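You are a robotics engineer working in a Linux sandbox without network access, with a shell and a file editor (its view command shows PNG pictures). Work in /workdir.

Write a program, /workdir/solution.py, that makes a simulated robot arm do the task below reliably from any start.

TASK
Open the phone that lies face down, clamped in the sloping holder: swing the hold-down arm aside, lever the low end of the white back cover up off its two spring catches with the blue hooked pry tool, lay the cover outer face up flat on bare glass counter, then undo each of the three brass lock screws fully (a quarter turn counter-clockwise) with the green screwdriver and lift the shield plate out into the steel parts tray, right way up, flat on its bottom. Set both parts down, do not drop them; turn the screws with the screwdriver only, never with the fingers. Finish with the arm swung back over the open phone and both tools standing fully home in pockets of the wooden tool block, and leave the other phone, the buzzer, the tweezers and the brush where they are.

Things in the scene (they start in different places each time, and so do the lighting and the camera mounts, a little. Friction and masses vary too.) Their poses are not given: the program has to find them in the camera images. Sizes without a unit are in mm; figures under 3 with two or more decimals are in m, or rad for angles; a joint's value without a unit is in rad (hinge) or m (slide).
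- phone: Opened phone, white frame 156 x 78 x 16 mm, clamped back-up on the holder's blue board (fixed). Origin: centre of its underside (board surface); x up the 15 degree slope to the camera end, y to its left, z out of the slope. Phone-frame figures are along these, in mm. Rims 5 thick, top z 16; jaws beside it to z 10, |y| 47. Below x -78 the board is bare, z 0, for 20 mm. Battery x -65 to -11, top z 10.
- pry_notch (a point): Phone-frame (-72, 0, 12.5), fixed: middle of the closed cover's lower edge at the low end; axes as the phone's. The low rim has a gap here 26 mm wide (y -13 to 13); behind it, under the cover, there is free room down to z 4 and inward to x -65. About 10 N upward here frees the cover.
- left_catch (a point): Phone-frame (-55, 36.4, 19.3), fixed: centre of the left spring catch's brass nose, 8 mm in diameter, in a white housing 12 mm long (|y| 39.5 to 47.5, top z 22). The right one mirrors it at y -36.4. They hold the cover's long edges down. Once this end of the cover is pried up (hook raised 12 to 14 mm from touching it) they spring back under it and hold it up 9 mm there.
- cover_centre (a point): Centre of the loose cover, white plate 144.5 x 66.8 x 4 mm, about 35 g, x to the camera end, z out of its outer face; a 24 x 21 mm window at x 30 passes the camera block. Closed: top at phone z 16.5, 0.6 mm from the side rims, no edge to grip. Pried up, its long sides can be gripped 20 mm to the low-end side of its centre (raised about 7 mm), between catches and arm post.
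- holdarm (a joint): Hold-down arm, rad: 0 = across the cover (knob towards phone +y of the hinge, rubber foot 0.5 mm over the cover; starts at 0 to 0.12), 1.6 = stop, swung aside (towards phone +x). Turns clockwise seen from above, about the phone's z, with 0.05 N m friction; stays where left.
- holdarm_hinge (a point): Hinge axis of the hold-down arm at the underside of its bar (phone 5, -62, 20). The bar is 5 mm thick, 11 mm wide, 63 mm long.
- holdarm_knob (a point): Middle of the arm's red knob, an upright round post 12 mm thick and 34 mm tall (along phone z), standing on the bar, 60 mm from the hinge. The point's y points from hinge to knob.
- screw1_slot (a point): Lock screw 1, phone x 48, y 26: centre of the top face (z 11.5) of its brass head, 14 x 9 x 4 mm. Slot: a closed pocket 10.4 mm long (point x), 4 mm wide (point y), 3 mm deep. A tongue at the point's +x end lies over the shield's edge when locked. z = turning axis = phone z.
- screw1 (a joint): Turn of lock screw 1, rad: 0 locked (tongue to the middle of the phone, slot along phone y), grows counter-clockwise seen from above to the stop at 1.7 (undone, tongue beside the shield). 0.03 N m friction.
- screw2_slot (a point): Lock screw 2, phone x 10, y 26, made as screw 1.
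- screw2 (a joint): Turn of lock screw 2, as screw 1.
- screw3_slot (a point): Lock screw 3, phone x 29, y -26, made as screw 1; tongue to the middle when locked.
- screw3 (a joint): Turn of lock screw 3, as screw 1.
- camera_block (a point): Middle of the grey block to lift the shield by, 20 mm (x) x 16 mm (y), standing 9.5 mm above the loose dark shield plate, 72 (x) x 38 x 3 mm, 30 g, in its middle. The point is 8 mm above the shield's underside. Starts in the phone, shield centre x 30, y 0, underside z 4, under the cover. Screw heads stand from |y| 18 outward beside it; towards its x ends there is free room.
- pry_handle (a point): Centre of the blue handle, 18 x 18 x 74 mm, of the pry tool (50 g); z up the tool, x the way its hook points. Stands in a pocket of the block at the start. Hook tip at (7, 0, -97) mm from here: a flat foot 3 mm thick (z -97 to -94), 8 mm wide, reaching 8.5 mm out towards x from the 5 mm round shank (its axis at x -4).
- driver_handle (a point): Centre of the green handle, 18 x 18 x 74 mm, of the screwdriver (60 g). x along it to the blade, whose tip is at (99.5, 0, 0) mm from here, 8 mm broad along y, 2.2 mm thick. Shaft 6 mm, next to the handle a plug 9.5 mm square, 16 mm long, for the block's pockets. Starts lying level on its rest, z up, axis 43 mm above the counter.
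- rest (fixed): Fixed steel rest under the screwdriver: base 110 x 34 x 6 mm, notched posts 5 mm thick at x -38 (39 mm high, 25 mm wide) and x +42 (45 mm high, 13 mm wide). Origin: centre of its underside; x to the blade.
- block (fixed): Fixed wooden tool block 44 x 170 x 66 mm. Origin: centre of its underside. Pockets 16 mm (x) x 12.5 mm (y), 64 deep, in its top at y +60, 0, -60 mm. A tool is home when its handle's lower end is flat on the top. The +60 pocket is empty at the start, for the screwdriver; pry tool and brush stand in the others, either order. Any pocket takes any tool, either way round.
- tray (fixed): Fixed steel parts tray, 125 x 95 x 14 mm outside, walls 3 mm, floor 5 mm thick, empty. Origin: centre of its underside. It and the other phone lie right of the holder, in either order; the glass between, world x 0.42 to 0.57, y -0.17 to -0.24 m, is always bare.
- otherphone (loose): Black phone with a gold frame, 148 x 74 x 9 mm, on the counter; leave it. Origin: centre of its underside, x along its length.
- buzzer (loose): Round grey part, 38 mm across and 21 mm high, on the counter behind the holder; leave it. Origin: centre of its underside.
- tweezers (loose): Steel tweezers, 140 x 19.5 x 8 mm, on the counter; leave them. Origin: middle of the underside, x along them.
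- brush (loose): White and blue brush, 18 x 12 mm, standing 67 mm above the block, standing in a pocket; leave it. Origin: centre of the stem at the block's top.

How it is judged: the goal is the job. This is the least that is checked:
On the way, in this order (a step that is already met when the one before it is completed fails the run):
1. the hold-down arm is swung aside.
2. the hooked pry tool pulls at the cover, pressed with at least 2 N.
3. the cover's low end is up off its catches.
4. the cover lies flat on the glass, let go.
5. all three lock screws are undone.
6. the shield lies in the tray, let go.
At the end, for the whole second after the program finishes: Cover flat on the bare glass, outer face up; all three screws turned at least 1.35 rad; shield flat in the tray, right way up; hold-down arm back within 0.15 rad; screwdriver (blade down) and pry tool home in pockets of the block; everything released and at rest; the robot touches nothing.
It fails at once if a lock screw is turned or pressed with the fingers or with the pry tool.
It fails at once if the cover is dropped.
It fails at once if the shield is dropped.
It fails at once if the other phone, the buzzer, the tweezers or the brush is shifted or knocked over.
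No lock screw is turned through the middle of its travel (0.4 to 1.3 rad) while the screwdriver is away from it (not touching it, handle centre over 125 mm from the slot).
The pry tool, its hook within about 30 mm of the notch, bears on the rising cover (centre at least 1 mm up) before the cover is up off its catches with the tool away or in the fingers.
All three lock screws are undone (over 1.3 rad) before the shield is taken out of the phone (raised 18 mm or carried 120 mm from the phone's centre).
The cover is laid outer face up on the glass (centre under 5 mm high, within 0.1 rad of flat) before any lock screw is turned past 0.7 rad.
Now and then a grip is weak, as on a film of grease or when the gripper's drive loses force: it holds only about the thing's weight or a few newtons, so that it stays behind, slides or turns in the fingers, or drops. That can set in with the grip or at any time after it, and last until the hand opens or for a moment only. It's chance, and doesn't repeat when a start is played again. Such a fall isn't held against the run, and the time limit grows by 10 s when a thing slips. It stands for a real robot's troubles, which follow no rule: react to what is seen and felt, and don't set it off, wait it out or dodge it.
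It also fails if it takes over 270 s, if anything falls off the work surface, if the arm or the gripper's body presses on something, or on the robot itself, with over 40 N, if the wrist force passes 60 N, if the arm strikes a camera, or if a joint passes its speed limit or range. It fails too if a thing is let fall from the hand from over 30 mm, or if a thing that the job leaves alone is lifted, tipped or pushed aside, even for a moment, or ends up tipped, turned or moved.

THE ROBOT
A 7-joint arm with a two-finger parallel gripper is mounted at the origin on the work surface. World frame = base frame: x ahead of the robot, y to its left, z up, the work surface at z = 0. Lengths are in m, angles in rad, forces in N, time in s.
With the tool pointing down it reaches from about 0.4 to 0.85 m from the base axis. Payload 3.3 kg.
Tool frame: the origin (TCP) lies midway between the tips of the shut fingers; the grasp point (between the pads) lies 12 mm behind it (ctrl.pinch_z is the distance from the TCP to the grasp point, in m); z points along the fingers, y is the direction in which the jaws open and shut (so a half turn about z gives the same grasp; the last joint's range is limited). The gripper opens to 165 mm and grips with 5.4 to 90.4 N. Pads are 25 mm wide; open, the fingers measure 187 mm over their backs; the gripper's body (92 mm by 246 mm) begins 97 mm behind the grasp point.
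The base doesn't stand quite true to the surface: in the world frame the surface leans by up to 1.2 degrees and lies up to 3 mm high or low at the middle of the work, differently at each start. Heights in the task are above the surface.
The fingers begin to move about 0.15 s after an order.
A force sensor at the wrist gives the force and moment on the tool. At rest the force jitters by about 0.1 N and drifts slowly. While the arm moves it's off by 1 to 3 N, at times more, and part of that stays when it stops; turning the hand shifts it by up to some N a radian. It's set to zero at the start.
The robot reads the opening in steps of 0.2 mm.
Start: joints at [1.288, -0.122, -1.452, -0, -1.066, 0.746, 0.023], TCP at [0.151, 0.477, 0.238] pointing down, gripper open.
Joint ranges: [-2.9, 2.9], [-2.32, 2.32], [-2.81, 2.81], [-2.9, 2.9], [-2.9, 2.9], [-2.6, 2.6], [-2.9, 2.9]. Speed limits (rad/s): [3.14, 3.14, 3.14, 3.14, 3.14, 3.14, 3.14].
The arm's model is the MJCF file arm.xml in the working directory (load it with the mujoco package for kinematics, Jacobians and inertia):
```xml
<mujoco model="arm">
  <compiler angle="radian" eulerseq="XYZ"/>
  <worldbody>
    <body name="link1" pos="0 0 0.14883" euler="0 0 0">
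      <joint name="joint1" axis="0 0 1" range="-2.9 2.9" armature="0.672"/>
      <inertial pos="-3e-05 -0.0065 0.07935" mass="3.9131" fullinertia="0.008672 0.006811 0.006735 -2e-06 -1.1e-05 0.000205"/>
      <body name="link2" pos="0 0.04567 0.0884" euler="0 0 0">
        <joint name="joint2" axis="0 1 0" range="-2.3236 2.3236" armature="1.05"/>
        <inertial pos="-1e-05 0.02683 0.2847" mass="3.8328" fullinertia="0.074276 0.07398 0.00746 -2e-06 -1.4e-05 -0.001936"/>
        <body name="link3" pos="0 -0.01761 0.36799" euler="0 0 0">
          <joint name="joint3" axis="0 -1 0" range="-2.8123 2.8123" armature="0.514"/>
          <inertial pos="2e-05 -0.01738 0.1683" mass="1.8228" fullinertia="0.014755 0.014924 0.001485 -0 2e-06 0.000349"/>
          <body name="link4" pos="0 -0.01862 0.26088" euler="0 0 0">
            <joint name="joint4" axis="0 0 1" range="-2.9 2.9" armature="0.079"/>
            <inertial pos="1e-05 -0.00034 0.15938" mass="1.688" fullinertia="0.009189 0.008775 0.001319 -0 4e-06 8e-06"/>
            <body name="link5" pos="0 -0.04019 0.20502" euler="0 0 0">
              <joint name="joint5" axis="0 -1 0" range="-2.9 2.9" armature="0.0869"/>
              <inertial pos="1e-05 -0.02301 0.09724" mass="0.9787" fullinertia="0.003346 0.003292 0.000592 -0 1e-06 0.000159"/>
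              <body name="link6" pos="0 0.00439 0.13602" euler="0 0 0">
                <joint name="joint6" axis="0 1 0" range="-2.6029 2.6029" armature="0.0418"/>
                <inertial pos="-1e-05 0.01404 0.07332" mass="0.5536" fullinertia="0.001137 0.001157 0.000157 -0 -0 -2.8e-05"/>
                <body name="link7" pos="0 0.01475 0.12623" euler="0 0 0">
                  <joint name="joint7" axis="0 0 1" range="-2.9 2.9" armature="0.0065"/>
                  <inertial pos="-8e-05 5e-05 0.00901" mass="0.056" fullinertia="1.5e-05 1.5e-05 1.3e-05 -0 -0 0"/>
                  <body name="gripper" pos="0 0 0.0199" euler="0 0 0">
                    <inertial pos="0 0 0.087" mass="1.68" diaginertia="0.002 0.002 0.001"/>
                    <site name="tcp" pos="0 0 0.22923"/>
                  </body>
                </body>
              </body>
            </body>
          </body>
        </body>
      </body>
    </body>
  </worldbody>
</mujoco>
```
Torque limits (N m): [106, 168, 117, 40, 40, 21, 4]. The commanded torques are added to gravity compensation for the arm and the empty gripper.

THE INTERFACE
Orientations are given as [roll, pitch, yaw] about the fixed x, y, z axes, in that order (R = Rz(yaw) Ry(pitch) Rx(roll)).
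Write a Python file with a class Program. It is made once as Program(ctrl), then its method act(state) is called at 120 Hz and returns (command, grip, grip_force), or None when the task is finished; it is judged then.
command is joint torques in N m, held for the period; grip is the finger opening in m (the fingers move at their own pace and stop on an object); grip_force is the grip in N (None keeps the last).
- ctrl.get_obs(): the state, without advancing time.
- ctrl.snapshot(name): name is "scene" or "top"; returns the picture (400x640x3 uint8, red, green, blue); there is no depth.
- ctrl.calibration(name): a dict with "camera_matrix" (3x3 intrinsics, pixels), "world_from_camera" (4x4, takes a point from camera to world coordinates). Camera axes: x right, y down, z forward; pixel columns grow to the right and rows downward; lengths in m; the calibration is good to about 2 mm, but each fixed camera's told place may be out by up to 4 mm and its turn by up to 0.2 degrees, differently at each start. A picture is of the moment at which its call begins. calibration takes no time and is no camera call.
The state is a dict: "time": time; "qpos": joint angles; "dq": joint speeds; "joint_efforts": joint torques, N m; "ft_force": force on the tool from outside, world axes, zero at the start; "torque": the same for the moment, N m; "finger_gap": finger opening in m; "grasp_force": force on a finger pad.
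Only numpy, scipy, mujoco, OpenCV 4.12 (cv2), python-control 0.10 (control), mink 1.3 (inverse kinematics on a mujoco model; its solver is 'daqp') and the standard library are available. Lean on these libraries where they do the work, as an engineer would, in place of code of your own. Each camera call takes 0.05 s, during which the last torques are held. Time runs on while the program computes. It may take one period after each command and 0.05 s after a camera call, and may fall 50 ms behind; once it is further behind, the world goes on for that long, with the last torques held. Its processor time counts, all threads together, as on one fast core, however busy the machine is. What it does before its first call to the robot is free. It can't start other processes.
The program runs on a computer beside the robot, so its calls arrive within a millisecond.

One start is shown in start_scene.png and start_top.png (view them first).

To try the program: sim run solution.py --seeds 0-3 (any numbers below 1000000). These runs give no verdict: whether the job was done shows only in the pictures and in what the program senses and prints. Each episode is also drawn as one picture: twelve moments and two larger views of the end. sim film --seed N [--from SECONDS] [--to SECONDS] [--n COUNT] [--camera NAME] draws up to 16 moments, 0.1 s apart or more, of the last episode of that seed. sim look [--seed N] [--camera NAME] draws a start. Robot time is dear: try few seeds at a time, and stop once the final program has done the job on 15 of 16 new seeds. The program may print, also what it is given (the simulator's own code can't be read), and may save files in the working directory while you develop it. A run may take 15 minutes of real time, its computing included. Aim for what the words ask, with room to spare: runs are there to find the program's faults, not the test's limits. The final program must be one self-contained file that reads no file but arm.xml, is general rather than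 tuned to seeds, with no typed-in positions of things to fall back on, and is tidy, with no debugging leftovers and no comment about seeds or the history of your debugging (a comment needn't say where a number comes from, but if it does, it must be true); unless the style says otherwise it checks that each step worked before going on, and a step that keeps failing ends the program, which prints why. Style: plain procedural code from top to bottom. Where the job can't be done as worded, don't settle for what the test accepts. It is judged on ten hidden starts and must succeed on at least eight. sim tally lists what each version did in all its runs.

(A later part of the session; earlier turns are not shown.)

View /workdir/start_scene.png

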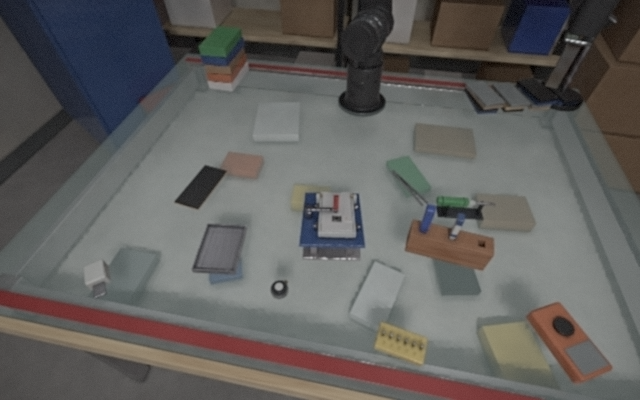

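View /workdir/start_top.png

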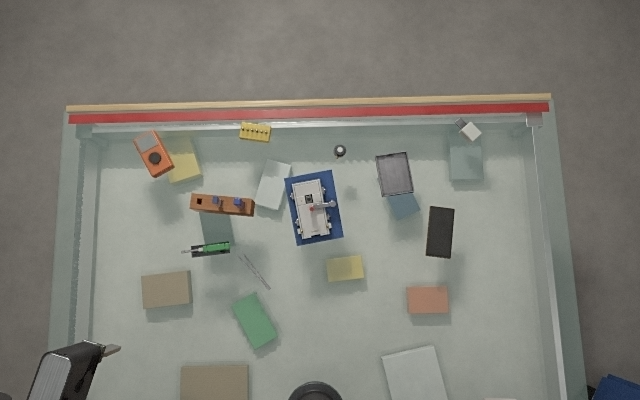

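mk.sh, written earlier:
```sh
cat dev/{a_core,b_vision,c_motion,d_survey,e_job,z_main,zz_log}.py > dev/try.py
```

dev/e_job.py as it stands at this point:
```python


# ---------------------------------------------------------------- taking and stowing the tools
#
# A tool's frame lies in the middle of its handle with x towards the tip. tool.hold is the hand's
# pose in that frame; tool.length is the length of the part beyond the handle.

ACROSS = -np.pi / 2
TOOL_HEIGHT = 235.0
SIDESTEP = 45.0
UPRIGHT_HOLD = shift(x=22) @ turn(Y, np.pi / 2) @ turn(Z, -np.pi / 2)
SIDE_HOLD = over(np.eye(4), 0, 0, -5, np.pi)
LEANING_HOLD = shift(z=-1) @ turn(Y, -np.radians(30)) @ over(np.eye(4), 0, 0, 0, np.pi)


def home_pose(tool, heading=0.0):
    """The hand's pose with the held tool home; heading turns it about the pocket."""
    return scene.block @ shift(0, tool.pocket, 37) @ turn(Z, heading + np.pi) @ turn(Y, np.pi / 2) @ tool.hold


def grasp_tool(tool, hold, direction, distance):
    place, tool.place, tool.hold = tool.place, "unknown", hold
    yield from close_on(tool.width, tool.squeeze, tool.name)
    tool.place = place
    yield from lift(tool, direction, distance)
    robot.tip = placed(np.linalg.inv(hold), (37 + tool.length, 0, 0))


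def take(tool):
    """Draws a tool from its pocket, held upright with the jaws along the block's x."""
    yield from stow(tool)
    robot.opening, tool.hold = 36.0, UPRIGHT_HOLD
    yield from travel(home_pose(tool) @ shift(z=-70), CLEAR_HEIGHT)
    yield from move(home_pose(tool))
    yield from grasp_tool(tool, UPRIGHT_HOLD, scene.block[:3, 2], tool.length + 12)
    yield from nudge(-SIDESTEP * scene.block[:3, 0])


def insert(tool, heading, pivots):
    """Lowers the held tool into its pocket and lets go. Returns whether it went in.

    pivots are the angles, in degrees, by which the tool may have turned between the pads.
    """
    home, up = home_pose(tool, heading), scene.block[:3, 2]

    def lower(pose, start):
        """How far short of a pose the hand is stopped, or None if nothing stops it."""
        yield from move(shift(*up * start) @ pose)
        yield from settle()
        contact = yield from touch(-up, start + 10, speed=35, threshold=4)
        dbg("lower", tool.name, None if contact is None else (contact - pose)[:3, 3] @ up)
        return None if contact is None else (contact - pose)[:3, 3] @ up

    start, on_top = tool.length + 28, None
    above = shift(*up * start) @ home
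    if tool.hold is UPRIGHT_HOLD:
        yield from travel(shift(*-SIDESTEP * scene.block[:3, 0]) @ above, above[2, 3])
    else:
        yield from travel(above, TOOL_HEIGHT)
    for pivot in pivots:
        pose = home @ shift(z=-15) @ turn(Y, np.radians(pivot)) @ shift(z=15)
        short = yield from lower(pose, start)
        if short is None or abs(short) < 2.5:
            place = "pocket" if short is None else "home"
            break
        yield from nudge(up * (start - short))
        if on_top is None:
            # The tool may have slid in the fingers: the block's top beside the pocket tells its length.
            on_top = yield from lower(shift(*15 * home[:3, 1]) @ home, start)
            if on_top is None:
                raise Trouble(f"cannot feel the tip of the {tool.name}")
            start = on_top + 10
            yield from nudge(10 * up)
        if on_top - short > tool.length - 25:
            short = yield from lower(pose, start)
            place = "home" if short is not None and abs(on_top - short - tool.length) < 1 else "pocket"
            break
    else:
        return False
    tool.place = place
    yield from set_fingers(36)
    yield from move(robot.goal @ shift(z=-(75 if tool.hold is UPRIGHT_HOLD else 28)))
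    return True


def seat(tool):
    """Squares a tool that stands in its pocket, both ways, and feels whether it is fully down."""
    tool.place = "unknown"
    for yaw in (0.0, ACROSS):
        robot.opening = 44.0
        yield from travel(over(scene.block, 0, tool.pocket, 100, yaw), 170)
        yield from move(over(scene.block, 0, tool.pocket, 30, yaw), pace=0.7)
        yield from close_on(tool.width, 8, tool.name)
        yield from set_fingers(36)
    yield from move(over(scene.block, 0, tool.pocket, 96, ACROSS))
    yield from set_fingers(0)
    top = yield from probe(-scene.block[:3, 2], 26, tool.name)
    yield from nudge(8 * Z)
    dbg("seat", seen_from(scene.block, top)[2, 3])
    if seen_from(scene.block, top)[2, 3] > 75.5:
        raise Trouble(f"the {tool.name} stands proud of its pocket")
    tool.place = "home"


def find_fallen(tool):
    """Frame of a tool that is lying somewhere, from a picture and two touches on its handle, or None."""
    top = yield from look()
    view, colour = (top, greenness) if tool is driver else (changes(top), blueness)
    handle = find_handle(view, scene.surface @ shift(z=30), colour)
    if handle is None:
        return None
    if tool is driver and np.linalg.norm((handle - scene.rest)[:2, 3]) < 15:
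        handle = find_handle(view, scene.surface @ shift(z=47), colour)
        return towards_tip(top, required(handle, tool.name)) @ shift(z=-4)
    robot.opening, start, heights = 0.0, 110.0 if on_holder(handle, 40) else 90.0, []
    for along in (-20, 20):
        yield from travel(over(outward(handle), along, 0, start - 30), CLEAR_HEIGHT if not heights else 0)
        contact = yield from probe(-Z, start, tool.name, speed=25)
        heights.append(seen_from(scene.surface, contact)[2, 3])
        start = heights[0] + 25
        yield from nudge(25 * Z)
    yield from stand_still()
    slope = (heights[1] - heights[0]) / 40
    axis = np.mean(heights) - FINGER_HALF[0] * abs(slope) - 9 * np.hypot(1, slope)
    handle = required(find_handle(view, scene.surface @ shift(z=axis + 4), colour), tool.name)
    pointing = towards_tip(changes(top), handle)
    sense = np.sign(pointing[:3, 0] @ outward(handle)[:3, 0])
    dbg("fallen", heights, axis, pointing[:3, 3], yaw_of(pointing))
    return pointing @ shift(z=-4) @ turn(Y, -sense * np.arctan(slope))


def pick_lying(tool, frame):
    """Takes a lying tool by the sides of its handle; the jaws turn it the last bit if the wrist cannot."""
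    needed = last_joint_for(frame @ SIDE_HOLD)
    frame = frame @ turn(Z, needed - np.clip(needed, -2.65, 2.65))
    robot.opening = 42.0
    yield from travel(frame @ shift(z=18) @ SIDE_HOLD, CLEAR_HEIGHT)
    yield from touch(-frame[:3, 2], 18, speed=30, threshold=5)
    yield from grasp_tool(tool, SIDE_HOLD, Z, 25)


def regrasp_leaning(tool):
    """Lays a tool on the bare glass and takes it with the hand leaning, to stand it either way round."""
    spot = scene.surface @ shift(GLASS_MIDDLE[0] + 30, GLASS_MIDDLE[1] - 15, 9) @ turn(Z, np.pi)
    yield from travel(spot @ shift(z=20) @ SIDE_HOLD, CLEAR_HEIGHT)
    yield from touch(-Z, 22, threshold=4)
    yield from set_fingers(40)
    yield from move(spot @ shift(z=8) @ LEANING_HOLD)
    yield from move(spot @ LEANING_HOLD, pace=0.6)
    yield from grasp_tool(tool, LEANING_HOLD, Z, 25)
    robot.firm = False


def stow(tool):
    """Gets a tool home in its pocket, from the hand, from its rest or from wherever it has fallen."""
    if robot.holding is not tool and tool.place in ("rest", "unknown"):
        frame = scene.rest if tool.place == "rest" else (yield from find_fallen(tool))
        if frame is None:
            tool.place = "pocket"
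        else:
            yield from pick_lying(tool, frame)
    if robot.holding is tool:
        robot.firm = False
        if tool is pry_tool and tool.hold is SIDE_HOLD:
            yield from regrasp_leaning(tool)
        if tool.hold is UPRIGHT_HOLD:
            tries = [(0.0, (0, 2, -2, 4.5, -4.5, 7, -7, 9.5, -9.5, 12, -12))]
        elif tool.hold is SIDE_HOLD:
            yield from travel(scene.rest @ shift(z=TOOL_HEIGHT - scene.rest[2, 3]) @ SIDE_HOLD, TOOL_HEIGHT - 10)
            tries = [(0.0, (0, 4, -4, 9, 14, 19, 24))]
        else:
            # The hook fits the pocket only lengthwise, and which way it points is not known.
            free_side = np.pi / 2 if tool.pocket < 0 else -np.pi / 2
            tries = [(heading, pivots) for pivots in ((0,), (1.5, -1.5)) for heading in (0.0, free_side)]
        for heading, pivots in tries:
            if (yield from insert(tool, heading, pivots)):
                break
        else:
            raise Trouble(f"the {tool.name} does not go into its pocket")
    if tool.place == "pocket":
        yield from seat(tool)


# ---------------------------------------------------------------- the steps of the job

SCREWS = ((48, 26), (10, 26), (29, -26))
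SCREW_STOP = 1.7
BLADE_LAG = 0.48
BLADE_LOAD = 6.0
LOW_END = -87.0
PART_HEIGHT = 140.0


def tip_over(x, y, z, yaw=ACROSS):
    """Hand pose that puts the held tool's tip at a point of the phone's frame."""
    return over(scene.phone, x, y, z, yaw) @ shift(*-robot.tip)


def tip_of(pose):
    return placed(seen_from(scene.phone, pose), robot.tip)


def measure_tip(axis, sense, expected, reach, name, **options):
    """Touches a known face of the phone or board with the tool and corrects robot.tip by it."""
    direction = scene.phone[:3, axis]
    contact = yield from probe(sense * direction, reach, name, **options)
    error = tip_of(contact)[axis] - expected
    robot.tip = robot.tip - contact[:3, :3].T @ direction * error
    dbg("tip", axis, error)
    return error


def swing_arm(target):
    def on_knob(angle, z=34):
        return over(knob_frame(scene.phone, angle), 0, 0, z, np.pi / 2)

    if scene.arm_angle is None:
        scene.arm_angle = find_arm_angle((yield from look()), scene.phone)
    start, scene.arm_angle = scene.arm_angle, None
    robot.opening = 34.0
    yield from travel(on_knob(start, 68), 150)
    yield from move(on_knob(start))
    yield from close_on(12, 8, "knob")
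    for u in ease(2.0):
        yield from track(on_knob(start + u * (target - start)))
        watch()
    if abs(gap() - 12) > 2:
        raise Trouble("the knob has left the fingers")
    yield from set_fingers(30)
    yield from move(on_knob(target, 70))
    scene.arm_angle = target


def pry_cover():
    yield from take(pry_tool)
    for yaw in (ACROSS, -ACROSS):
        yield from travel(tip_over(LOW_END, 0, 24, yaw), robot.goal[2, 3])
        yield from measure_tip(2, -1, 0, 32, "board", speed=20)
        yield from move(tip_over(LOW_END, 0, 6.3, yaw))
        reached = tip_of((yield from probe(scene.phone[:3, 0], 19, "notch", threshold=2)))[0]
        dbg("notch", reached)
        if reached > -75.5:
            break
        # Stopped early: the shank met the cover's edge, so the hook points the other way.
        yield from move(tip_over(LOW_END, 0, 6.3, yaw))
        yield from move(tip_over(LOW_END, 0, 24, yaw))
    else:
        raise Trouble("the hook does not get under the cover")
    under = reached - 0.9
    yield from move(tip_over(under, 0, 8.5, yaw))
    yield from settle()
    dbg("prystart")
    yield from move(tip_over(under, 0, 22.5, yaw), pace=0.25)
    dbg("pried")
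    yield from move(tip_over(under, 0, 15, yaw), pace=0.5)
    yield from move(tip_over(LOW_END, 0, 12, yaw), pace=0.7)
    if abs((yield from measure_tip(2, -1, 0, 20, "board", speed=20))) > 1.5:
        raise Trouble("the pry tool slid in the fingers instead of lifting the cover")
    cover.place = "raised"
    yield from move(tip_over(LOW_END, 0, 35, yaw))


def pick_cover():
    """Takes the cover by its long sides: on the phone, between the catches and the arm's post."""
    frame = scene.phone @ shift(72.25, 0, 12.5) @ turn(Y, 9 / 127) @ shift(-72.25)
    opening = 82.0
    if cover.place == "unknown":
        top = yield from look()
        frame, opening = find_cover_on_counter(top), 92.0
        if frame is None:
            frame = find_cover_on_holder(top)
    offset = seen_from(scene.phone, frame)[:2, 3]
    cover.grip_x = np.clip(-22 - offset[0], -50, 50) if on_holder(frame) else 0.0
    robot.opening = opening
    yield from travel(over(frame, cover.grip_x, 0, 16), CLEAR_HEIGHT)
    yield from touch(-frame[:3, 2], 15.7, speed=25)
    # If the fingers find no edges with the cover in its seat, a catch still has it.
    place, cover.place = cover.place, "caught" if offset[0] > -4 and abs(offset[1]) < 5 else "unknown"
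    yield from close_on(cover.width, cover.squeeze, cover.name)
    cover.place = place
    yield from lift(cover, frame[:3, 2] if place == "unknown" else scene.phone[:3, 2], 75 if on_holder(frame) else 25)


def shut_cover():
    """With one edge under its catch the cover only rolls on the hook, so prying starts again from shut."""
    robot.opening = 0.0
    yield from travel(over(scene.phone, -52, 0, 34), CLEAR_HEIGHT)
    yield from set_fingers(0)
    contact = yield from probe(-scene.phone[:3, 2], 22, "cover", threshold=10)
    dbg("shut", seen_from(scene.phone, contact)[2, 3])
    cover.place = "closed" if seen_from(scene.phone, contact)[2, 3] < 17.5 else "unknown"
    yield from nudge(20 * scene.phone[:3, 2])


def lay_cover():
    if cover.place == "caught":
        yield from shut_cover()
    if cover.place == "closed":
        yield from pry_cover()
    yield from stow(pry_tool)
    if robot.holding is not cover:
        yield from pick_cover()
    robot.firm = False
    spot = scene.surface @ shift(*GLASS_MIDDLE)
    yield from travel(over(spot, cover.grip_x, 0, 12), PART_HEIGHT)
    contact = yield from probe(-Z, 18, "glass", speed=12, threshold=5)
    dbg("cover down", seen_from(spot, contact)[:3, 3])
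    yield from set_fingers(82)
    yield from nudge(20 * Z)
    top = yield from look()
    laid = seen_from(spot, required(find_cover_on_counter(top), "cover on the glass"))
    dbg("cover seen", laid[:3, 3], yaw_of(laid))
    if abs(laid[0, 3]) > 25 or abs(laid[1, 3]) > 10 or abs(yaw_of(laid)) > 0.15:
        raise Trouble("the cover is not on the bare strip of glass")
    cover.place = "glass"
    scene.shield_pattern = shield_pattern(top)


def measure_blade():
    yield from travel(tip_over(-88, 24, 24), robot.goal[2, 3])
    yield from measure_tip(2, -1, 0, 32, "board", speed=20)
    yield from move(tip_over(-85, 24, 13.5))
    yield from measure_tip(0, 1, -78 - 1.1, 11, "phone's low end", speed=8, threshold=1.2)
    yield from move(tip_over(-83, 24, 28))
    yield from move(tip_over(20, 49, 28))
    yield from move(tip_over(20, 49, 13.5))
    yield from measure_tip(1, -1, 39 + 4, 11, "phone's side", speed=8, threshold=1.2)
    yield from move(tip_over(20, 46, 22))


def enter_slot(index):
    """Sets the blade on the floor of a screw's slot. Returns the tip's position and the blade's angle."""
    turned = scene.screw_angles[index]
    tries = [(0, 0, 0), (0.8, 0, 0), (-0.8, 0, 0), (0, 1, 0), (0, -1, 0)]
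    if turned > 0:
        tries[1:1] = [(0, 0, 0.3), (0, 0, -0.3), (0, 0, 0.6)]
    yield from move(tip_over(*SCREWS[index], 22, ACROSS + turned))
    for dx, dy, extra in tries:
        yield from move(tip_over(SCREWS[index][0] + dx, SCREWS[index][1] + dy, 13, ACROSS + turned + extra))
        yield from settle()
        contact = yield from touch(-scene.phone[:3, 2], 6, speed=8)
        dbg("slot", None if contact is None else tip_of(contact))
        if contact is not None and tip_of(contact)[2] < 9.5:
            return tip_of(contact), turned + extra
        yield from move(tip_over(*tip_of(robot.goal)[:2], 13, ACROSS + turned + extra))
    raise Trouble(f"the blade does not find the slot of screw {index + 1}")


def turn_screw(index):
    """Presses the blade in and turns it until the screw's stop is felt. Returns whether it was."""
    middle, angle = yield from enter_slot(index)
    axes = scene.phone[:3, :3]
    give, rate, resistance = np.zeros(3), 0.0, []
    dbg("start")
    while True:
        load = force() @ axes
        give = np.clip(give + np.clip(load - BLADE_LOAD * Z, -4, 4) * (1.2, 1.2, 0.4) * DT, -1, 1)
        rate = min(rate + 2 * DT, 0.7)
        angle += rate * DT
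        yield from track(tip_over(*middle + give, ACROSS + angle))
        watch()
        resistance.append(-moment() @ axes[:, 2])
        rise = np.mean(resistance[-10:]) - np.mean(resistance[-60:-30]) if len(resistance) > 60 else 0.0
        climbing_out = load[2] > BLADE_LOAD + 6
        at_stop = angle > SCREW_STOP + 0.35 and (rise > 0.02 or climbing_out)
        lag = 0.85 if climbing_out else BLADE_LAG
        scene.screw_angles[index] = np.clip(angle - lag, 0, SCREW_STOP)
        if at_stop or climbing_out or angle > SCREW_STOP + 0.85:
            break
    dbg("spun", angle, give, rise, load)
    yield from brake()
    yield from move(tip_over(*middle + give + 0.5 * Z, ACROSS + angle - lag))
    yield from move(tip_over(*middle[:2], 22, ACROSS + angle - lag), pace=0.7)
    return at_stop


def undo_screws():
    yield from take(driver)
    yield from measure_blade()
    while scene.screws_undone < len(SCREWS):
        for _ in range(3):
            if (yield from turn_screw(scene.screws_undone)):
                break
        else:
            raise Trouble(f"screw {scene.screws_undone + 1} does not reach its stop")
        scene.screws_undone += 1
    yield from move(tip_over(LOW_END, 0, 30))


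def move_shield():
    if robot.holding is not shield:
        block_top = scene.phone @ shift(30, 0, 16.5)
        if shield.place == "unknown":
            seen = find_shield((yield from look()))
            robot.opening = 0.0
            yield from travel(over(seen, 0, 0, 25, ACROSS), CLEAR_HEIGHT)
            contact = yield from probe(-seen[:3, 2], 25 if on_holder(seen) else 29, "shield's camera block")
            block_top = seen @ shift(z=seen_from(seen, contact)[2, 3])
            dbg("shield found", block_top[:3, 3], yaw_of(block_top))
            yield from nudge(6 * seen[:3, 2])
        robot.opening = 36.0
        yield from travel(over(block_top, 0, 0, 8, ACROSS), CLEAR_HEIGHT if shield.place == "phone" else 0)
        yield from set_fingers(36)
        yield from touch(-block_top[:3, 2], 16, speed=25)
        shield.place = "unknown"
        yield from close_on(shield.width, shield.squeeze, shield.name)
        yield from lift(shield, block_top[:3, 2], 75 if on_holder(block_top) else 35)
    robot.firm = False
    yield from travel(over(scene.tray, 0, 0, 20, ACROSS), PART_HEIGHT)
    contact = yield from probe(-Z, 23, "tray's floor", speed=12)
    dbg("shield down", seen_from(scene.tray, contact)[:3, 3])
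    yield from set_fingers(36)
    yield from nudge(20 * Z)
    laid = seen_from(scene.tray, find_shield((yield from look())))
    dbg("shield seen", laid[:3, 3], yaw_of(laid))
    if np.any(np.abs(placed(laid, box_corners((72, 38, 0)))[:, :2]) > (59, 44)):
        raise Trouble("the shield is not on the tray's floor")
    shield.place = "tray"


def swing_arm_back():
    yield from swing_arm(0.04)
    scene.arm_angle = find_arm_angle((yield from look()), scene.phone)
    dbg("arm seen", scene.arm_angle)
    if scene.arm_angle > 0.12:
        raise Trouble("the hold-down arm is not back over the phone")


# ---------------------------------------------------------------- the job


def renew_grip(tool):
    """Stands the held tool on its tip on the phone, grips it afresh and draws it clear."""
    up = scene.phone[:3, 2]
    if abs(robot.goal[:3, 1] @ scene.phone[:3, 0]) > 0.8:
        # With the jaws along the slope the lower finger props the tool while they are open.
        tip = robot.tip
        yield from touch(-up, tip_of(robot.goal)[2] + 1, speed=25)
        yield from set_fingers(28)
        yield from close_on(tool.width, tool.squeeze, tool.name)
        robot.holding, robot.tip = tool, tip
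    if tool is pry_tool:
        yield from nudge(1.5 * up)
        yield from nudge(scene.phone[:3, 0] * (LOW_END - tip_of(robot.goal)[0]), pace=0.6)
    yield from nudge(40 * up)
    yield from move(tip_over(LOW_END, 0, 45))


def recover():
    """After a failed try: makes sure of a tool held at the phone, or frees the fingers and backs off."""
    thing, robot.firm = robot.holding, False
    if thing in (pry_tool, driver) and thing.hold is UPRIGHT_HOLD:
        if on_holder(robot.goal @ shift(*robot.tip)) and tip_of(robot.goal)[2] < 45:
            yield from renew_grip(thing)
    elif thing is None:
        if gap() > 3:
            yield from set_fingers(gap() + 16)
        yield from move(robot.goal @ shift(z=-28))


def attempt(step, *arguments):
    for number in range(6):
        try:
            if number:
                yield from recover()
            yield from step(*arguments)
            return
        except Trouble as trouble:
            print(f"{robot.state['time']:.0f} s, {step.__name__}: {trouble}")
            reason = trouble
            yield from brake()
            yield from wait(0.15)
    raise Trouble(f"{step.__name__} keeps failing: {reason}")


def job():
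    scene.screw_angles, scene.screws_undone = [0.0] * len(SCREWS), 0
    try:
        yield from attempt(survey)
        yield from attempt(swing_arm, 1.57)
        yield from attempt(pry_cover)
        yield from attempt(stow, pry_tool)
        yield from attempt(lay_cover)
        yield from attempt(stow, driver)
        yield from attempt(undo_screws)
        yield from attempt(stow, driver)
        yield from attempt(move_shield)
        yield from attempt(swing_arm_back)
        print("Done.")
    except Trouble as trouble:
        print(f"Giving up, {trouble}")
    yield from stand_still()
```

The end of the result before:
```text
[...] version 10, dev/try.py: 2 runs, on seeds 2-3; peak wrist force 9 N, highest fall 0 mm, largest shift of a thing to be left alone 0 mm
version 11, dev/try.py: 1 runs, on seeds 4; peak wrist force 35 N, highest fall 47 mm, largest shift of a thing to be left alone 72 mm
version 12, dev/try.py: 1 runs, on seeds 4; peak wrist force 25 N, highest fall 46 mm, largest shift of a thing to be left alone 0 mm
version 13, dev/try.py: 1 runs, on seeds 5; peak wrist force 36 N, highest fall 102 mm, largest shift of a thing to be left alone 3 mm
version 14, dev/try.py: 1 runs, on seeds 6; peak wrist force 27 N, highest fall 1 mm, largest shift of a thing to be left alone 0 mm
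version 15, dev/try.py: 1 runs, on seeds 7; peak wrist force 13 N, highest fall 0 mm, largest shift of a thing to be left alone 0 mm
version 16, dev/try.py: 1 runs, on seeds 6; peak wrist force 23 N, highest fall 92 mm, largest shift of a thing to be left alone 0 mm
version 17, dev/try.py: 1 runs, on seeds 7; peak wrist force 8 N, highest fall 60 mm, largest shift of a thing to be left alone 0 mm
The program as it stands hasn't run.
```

```bash
cd /workdir && cat dev/zzz_inject.py; ls -t data/run_* | head -20; cat > /tmp/q.py <<'E'
import pickle,glob,numpy as np
for f in sorted(glob.glob('data/run_*.pkl')):
    try: L,M,I,S=pickle.load(open(f,'rb'))
    except Exception as e: print(f,e); continue
    if 'phone' in S:
        p=S['phone']; print(f, p[:3,3].round(), 'yaw',np.arctan2(p[1,0],p[0,0]).round(2),'bear-yaw',(np.arctan2(p[1,3],p[0,3])-np.arctan2(p[1,0],p[0,0])).round(2), 'q7',L[:,7].min().round(2),L[:,7].max().round(2))
E
python /tmp/q.py; grep -h " tip 0" /tmp/bash_jobs.*/*/stdout | sort -u | tail -40
```

```text

_P2=Program
class Program(_P2):
    n={};was=None;t0=0;until=-1
    def act(s,st):
        r=_P2.act(s,st);t=st['time'];h=robot.holding
        if h is not None and s.was is None and robot.firm: s.n[h.name]=s.n.get(h.name,0)+1;s.t0=t
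        s.was=h
        for f in list(FAULTS):
            if h is not None and h.name==f[0] and f[1] in (None,s.n[h.name]) and (f[2]() if callable(f[2]) else t-s.t0>f[2]):
                FAULTS.remove(f);s.until=t+.45;s.w=h.width+.8;dbg('INJECT',h.name,hand()[:3,3])
        if r is not None and t<s.until: r=(r[0],max(r[1],s.w/1000),r[2])
        return r
data/run_14197.pkl
data/run_6891.pkl
data/run_65200.pkl
data/run_90153.pkl
data/run_64300.pkl
data/run_81798.pkl
data/run_11610.pkl
data/run_slip1.pkl
data/run_98661.pkl
data/run_11610.pkl [557.  26.  51.] yaw 0.09 bear-yaw -0.04 q7 -1.51 2.82
data/run_14197.pkl [589.  35.  55.] yaw -0.08 bear-yaw 0.14 q7 -1.35 2.76
data/run_64300.pkl [552.  38.  50.] yaw -0.17 bear-yaw 0.23 q7 -1.21 2.81
data/run_65200.pkl [584.  20.  52.] yaw -0.19 bear-yaw 0.22 q7 -1.25 2.81
data/run_6891.pkl [560.  12.  55.] yaw 0.2 bear-yaw -0.18 q7 -1.65 2.83
data/run_81798.pkl [556.  38.  52.] yaw 0.03 bear-yaw 0.04 q7 -1.49 2.03
data/run_90153.pkl [569.  49.  55.] yaw 0.04 bear-yaw 0.05 q7 -1.47 1.86
data/run_98661.pkl [593.  -2.  52.] yaw -0.08 bear-yaw 0.07 q7 -1.42 2.7
data/run_slip1.pkl [557.  26.  51.] yaw 0.09 bear-yaw -0.04 q7 -1.51 1.85
```

```bash
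cd /workdir && python - <<'E'
p='dev/e_job.py'; s=open(p).read()
old=s[s.index('def measure_blade():'):s.index('def turn_screw(')]
new='''def measure_blade():
    """Finds the blade's tip by touch, and the hand's yaw at which the blade lies along the phone's y."""
    driver.yaw = ACROSS
    yield from travel(tip_over(-88, 24, 24), robot.goal[2, 3])
    yield from measure_tip(2, -1, 0, 32, "board", speed=20)
    tip = robot.tip
    yield from move(tip_over(-85, 24, 13.5))
    if (yield from measure_tip(0, 1, -78 - 1.1, 11, "phone's low end", speed=8, threshold=1.2)) < -1.7:
        # Met early, by the blade's edge: the screwdriver has rolled over in a fall.
        driver.yaw, robot.tip = 0.0, tip
        yield from move(tip_over(-87, 24, 13.5))
        yield from move(tip_over(-87, 24, 13.5, driver.yaw))
        yield from measure_tip(0, 1, -78 - 1.1, 13, "phone's low end", speed=8, threshold=1.2)
    yield from move(tip_over(-83, 24, 28, driver.yaw))
    yield from move(tip_over(20, 49, 28, driver.yaw))
    yield from move(tip_over(20, 49, 13.5, driver.yaw))
    yield from measure_tip(1, -1, 39 + 4, 11, "phone's side", speed=8, threshold=1.2)
    yield from move(tip_over(20, 46, 22, driver.yaw))


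def blade_over(x, y, z, angle):
    """Hand pose that puts the blade at a point of the phone's frame, turned like a slot at an angle."""
    return tip_over(x, y, z, driver.yaw + angle)


def enter_slot(index):
    """Sets the blade on the floor of a screw's slot. Returns the tip's position and the blade's angle."""
    turned = scene.screw_angles[index]
    tries = [(0, 0, 0), (0.8, 0, 0), (-0.8, 0, 0), (0, 1, 0), (0, -1, 0)]
    if turned > 0:
        tries[1:1] = [(0, 0, 0.3), (0, 0, -0.3), (0, 0, 0.6)]
    yield from move(blade_over(*SCREWS[index], 22, turned))
    for dx, dy, extra in tries:
        yield from move(blade_over(SCREWS[index][0] + dx, SCREWS[index][1] + dy, 13, turned + extra))
        yield from settle()
        contact = yield from touch(-scene.phone[:3, 2], 6, speed=8)
        dbg("slot", None if contact is None else tip_of(contact))
        if contact is not None and tip_of(contact)[2] < 9.5:
            return tip_of(contact), turned + extra
        yield from move(blade_over(*tip_of(robot.goal)[:2], 13, turned + extra))
    raise Trouble(f"the blade does not find the slot of screw {index + 1}")


'''
s=s.replace(old,new)
s=s.replace("track(tip_over(*middle + give, ACROSS + angle))","track(blade_over(*middle + give, angle))")
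s=s.replace("move(tip_over(*middle + give + 0.5 * Z, ACROSS + angle - lag))","move(blade_over(*middle + give + 0.5 * Z, angle - lag))")
s=s.replace("move(tip_over(*middle[:2], 22, ACROSS + angle - lag), pace=0.7)","move(blade_over(*middle[:2], 22, angle - lag), pace=0.7)")
open(p,'w').write(s)
E
bash dev/mk.sh
# force crosswise: first take of the driver with the hand turned a quarter about the pocket
python - <<'E'
s=open('/workdir/dev/try.py').read()
s=s.replace('''    yield from travel(home_pose(tool) @ shift(z=-70), CLEAR_HEIGHT)
    yield from move(home_pose(tool))''','''    hd = np.pi/2 if tool is driver else 0
    yield from travel(home_pose(tool,hd) @ shift(z=-70), CLEAR_HEIGHT)
    yield from move(home_pose(tool,hd))''')
open('/workdir/dev/try.py','w').write(s)
E
sim run dev/try.py --seeds 8
```

```text
seed 8: stopped at 127.12 s: joint 6 passed its speed limit (127.12 s, 0.15 s of it while the program computed)
  peaks (forces smoothed over 0.04 s; joint_speed as a share of its limit): {'wrist_N': 14.91, 'joint_speed': 1.38}
  printed:
    26.5 survey [ -0.67  -0.17 100.   370.37] [-1.23  1.17  0.  ] [ 0.65 -0.   -0.28] 51.892 0.052 0.0
    30.4 grip knob 11.532 8.0 [-0.22 -0.15  0.71]
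    37.7 grip pry tool 17.856 12.0 [0.   0.11 0.6 ]
    42.9 tip 2 0.104
    44.7 notch -71.663
    46.0 prystart
    47.6 pried
    49.8 tip 2 0.005
    56.3 lower pry tool 0.076
    62.1 grip cover 66.402 11.999 [-0.16  0.11  0.42]
    66.8 cover down [-22.06  -0.     0.26]
    70.9 cover seen [-3. -1. -0.] 0.0
    74.8 grip screwdriver 17.856 12.474 [-0.79 -0.07  6.48]
    84.0 lower screwdriver 0.939
    90.0 grip screwdriver 17.856 12.0 [ 0.18 -0.29  0.17]
    95.2 tip 2 -0.255
    96.6 tip 0 -2.579
    99.8 tip 0 -0.207
    102.6 tip 1 -0.038
    104.9 slot [48.03 25.88  8.58]
    104.9 start
    108.4 spun 2.295 [ 0.86  0.42 -0.14] 0.021 [-0.08  0.26  6.18]
    112.9 slot [10.05 25.78  8.57]
    112.9 start
    116.4 spun 2.295 [ 0.55  0.3  -0.06] 0.02 [-0.05  0.17  5.95]
    121.2 slot [ 29.05 -26.02   8.54]
    121.2 start
    124.6 spun 2.255 [ 0.51  0.12 -0.11] 0.021 [0.04 0.01 5.84]
seed 8 drawn, picture: /workdir/pics/film_30_8.png
1 run
```

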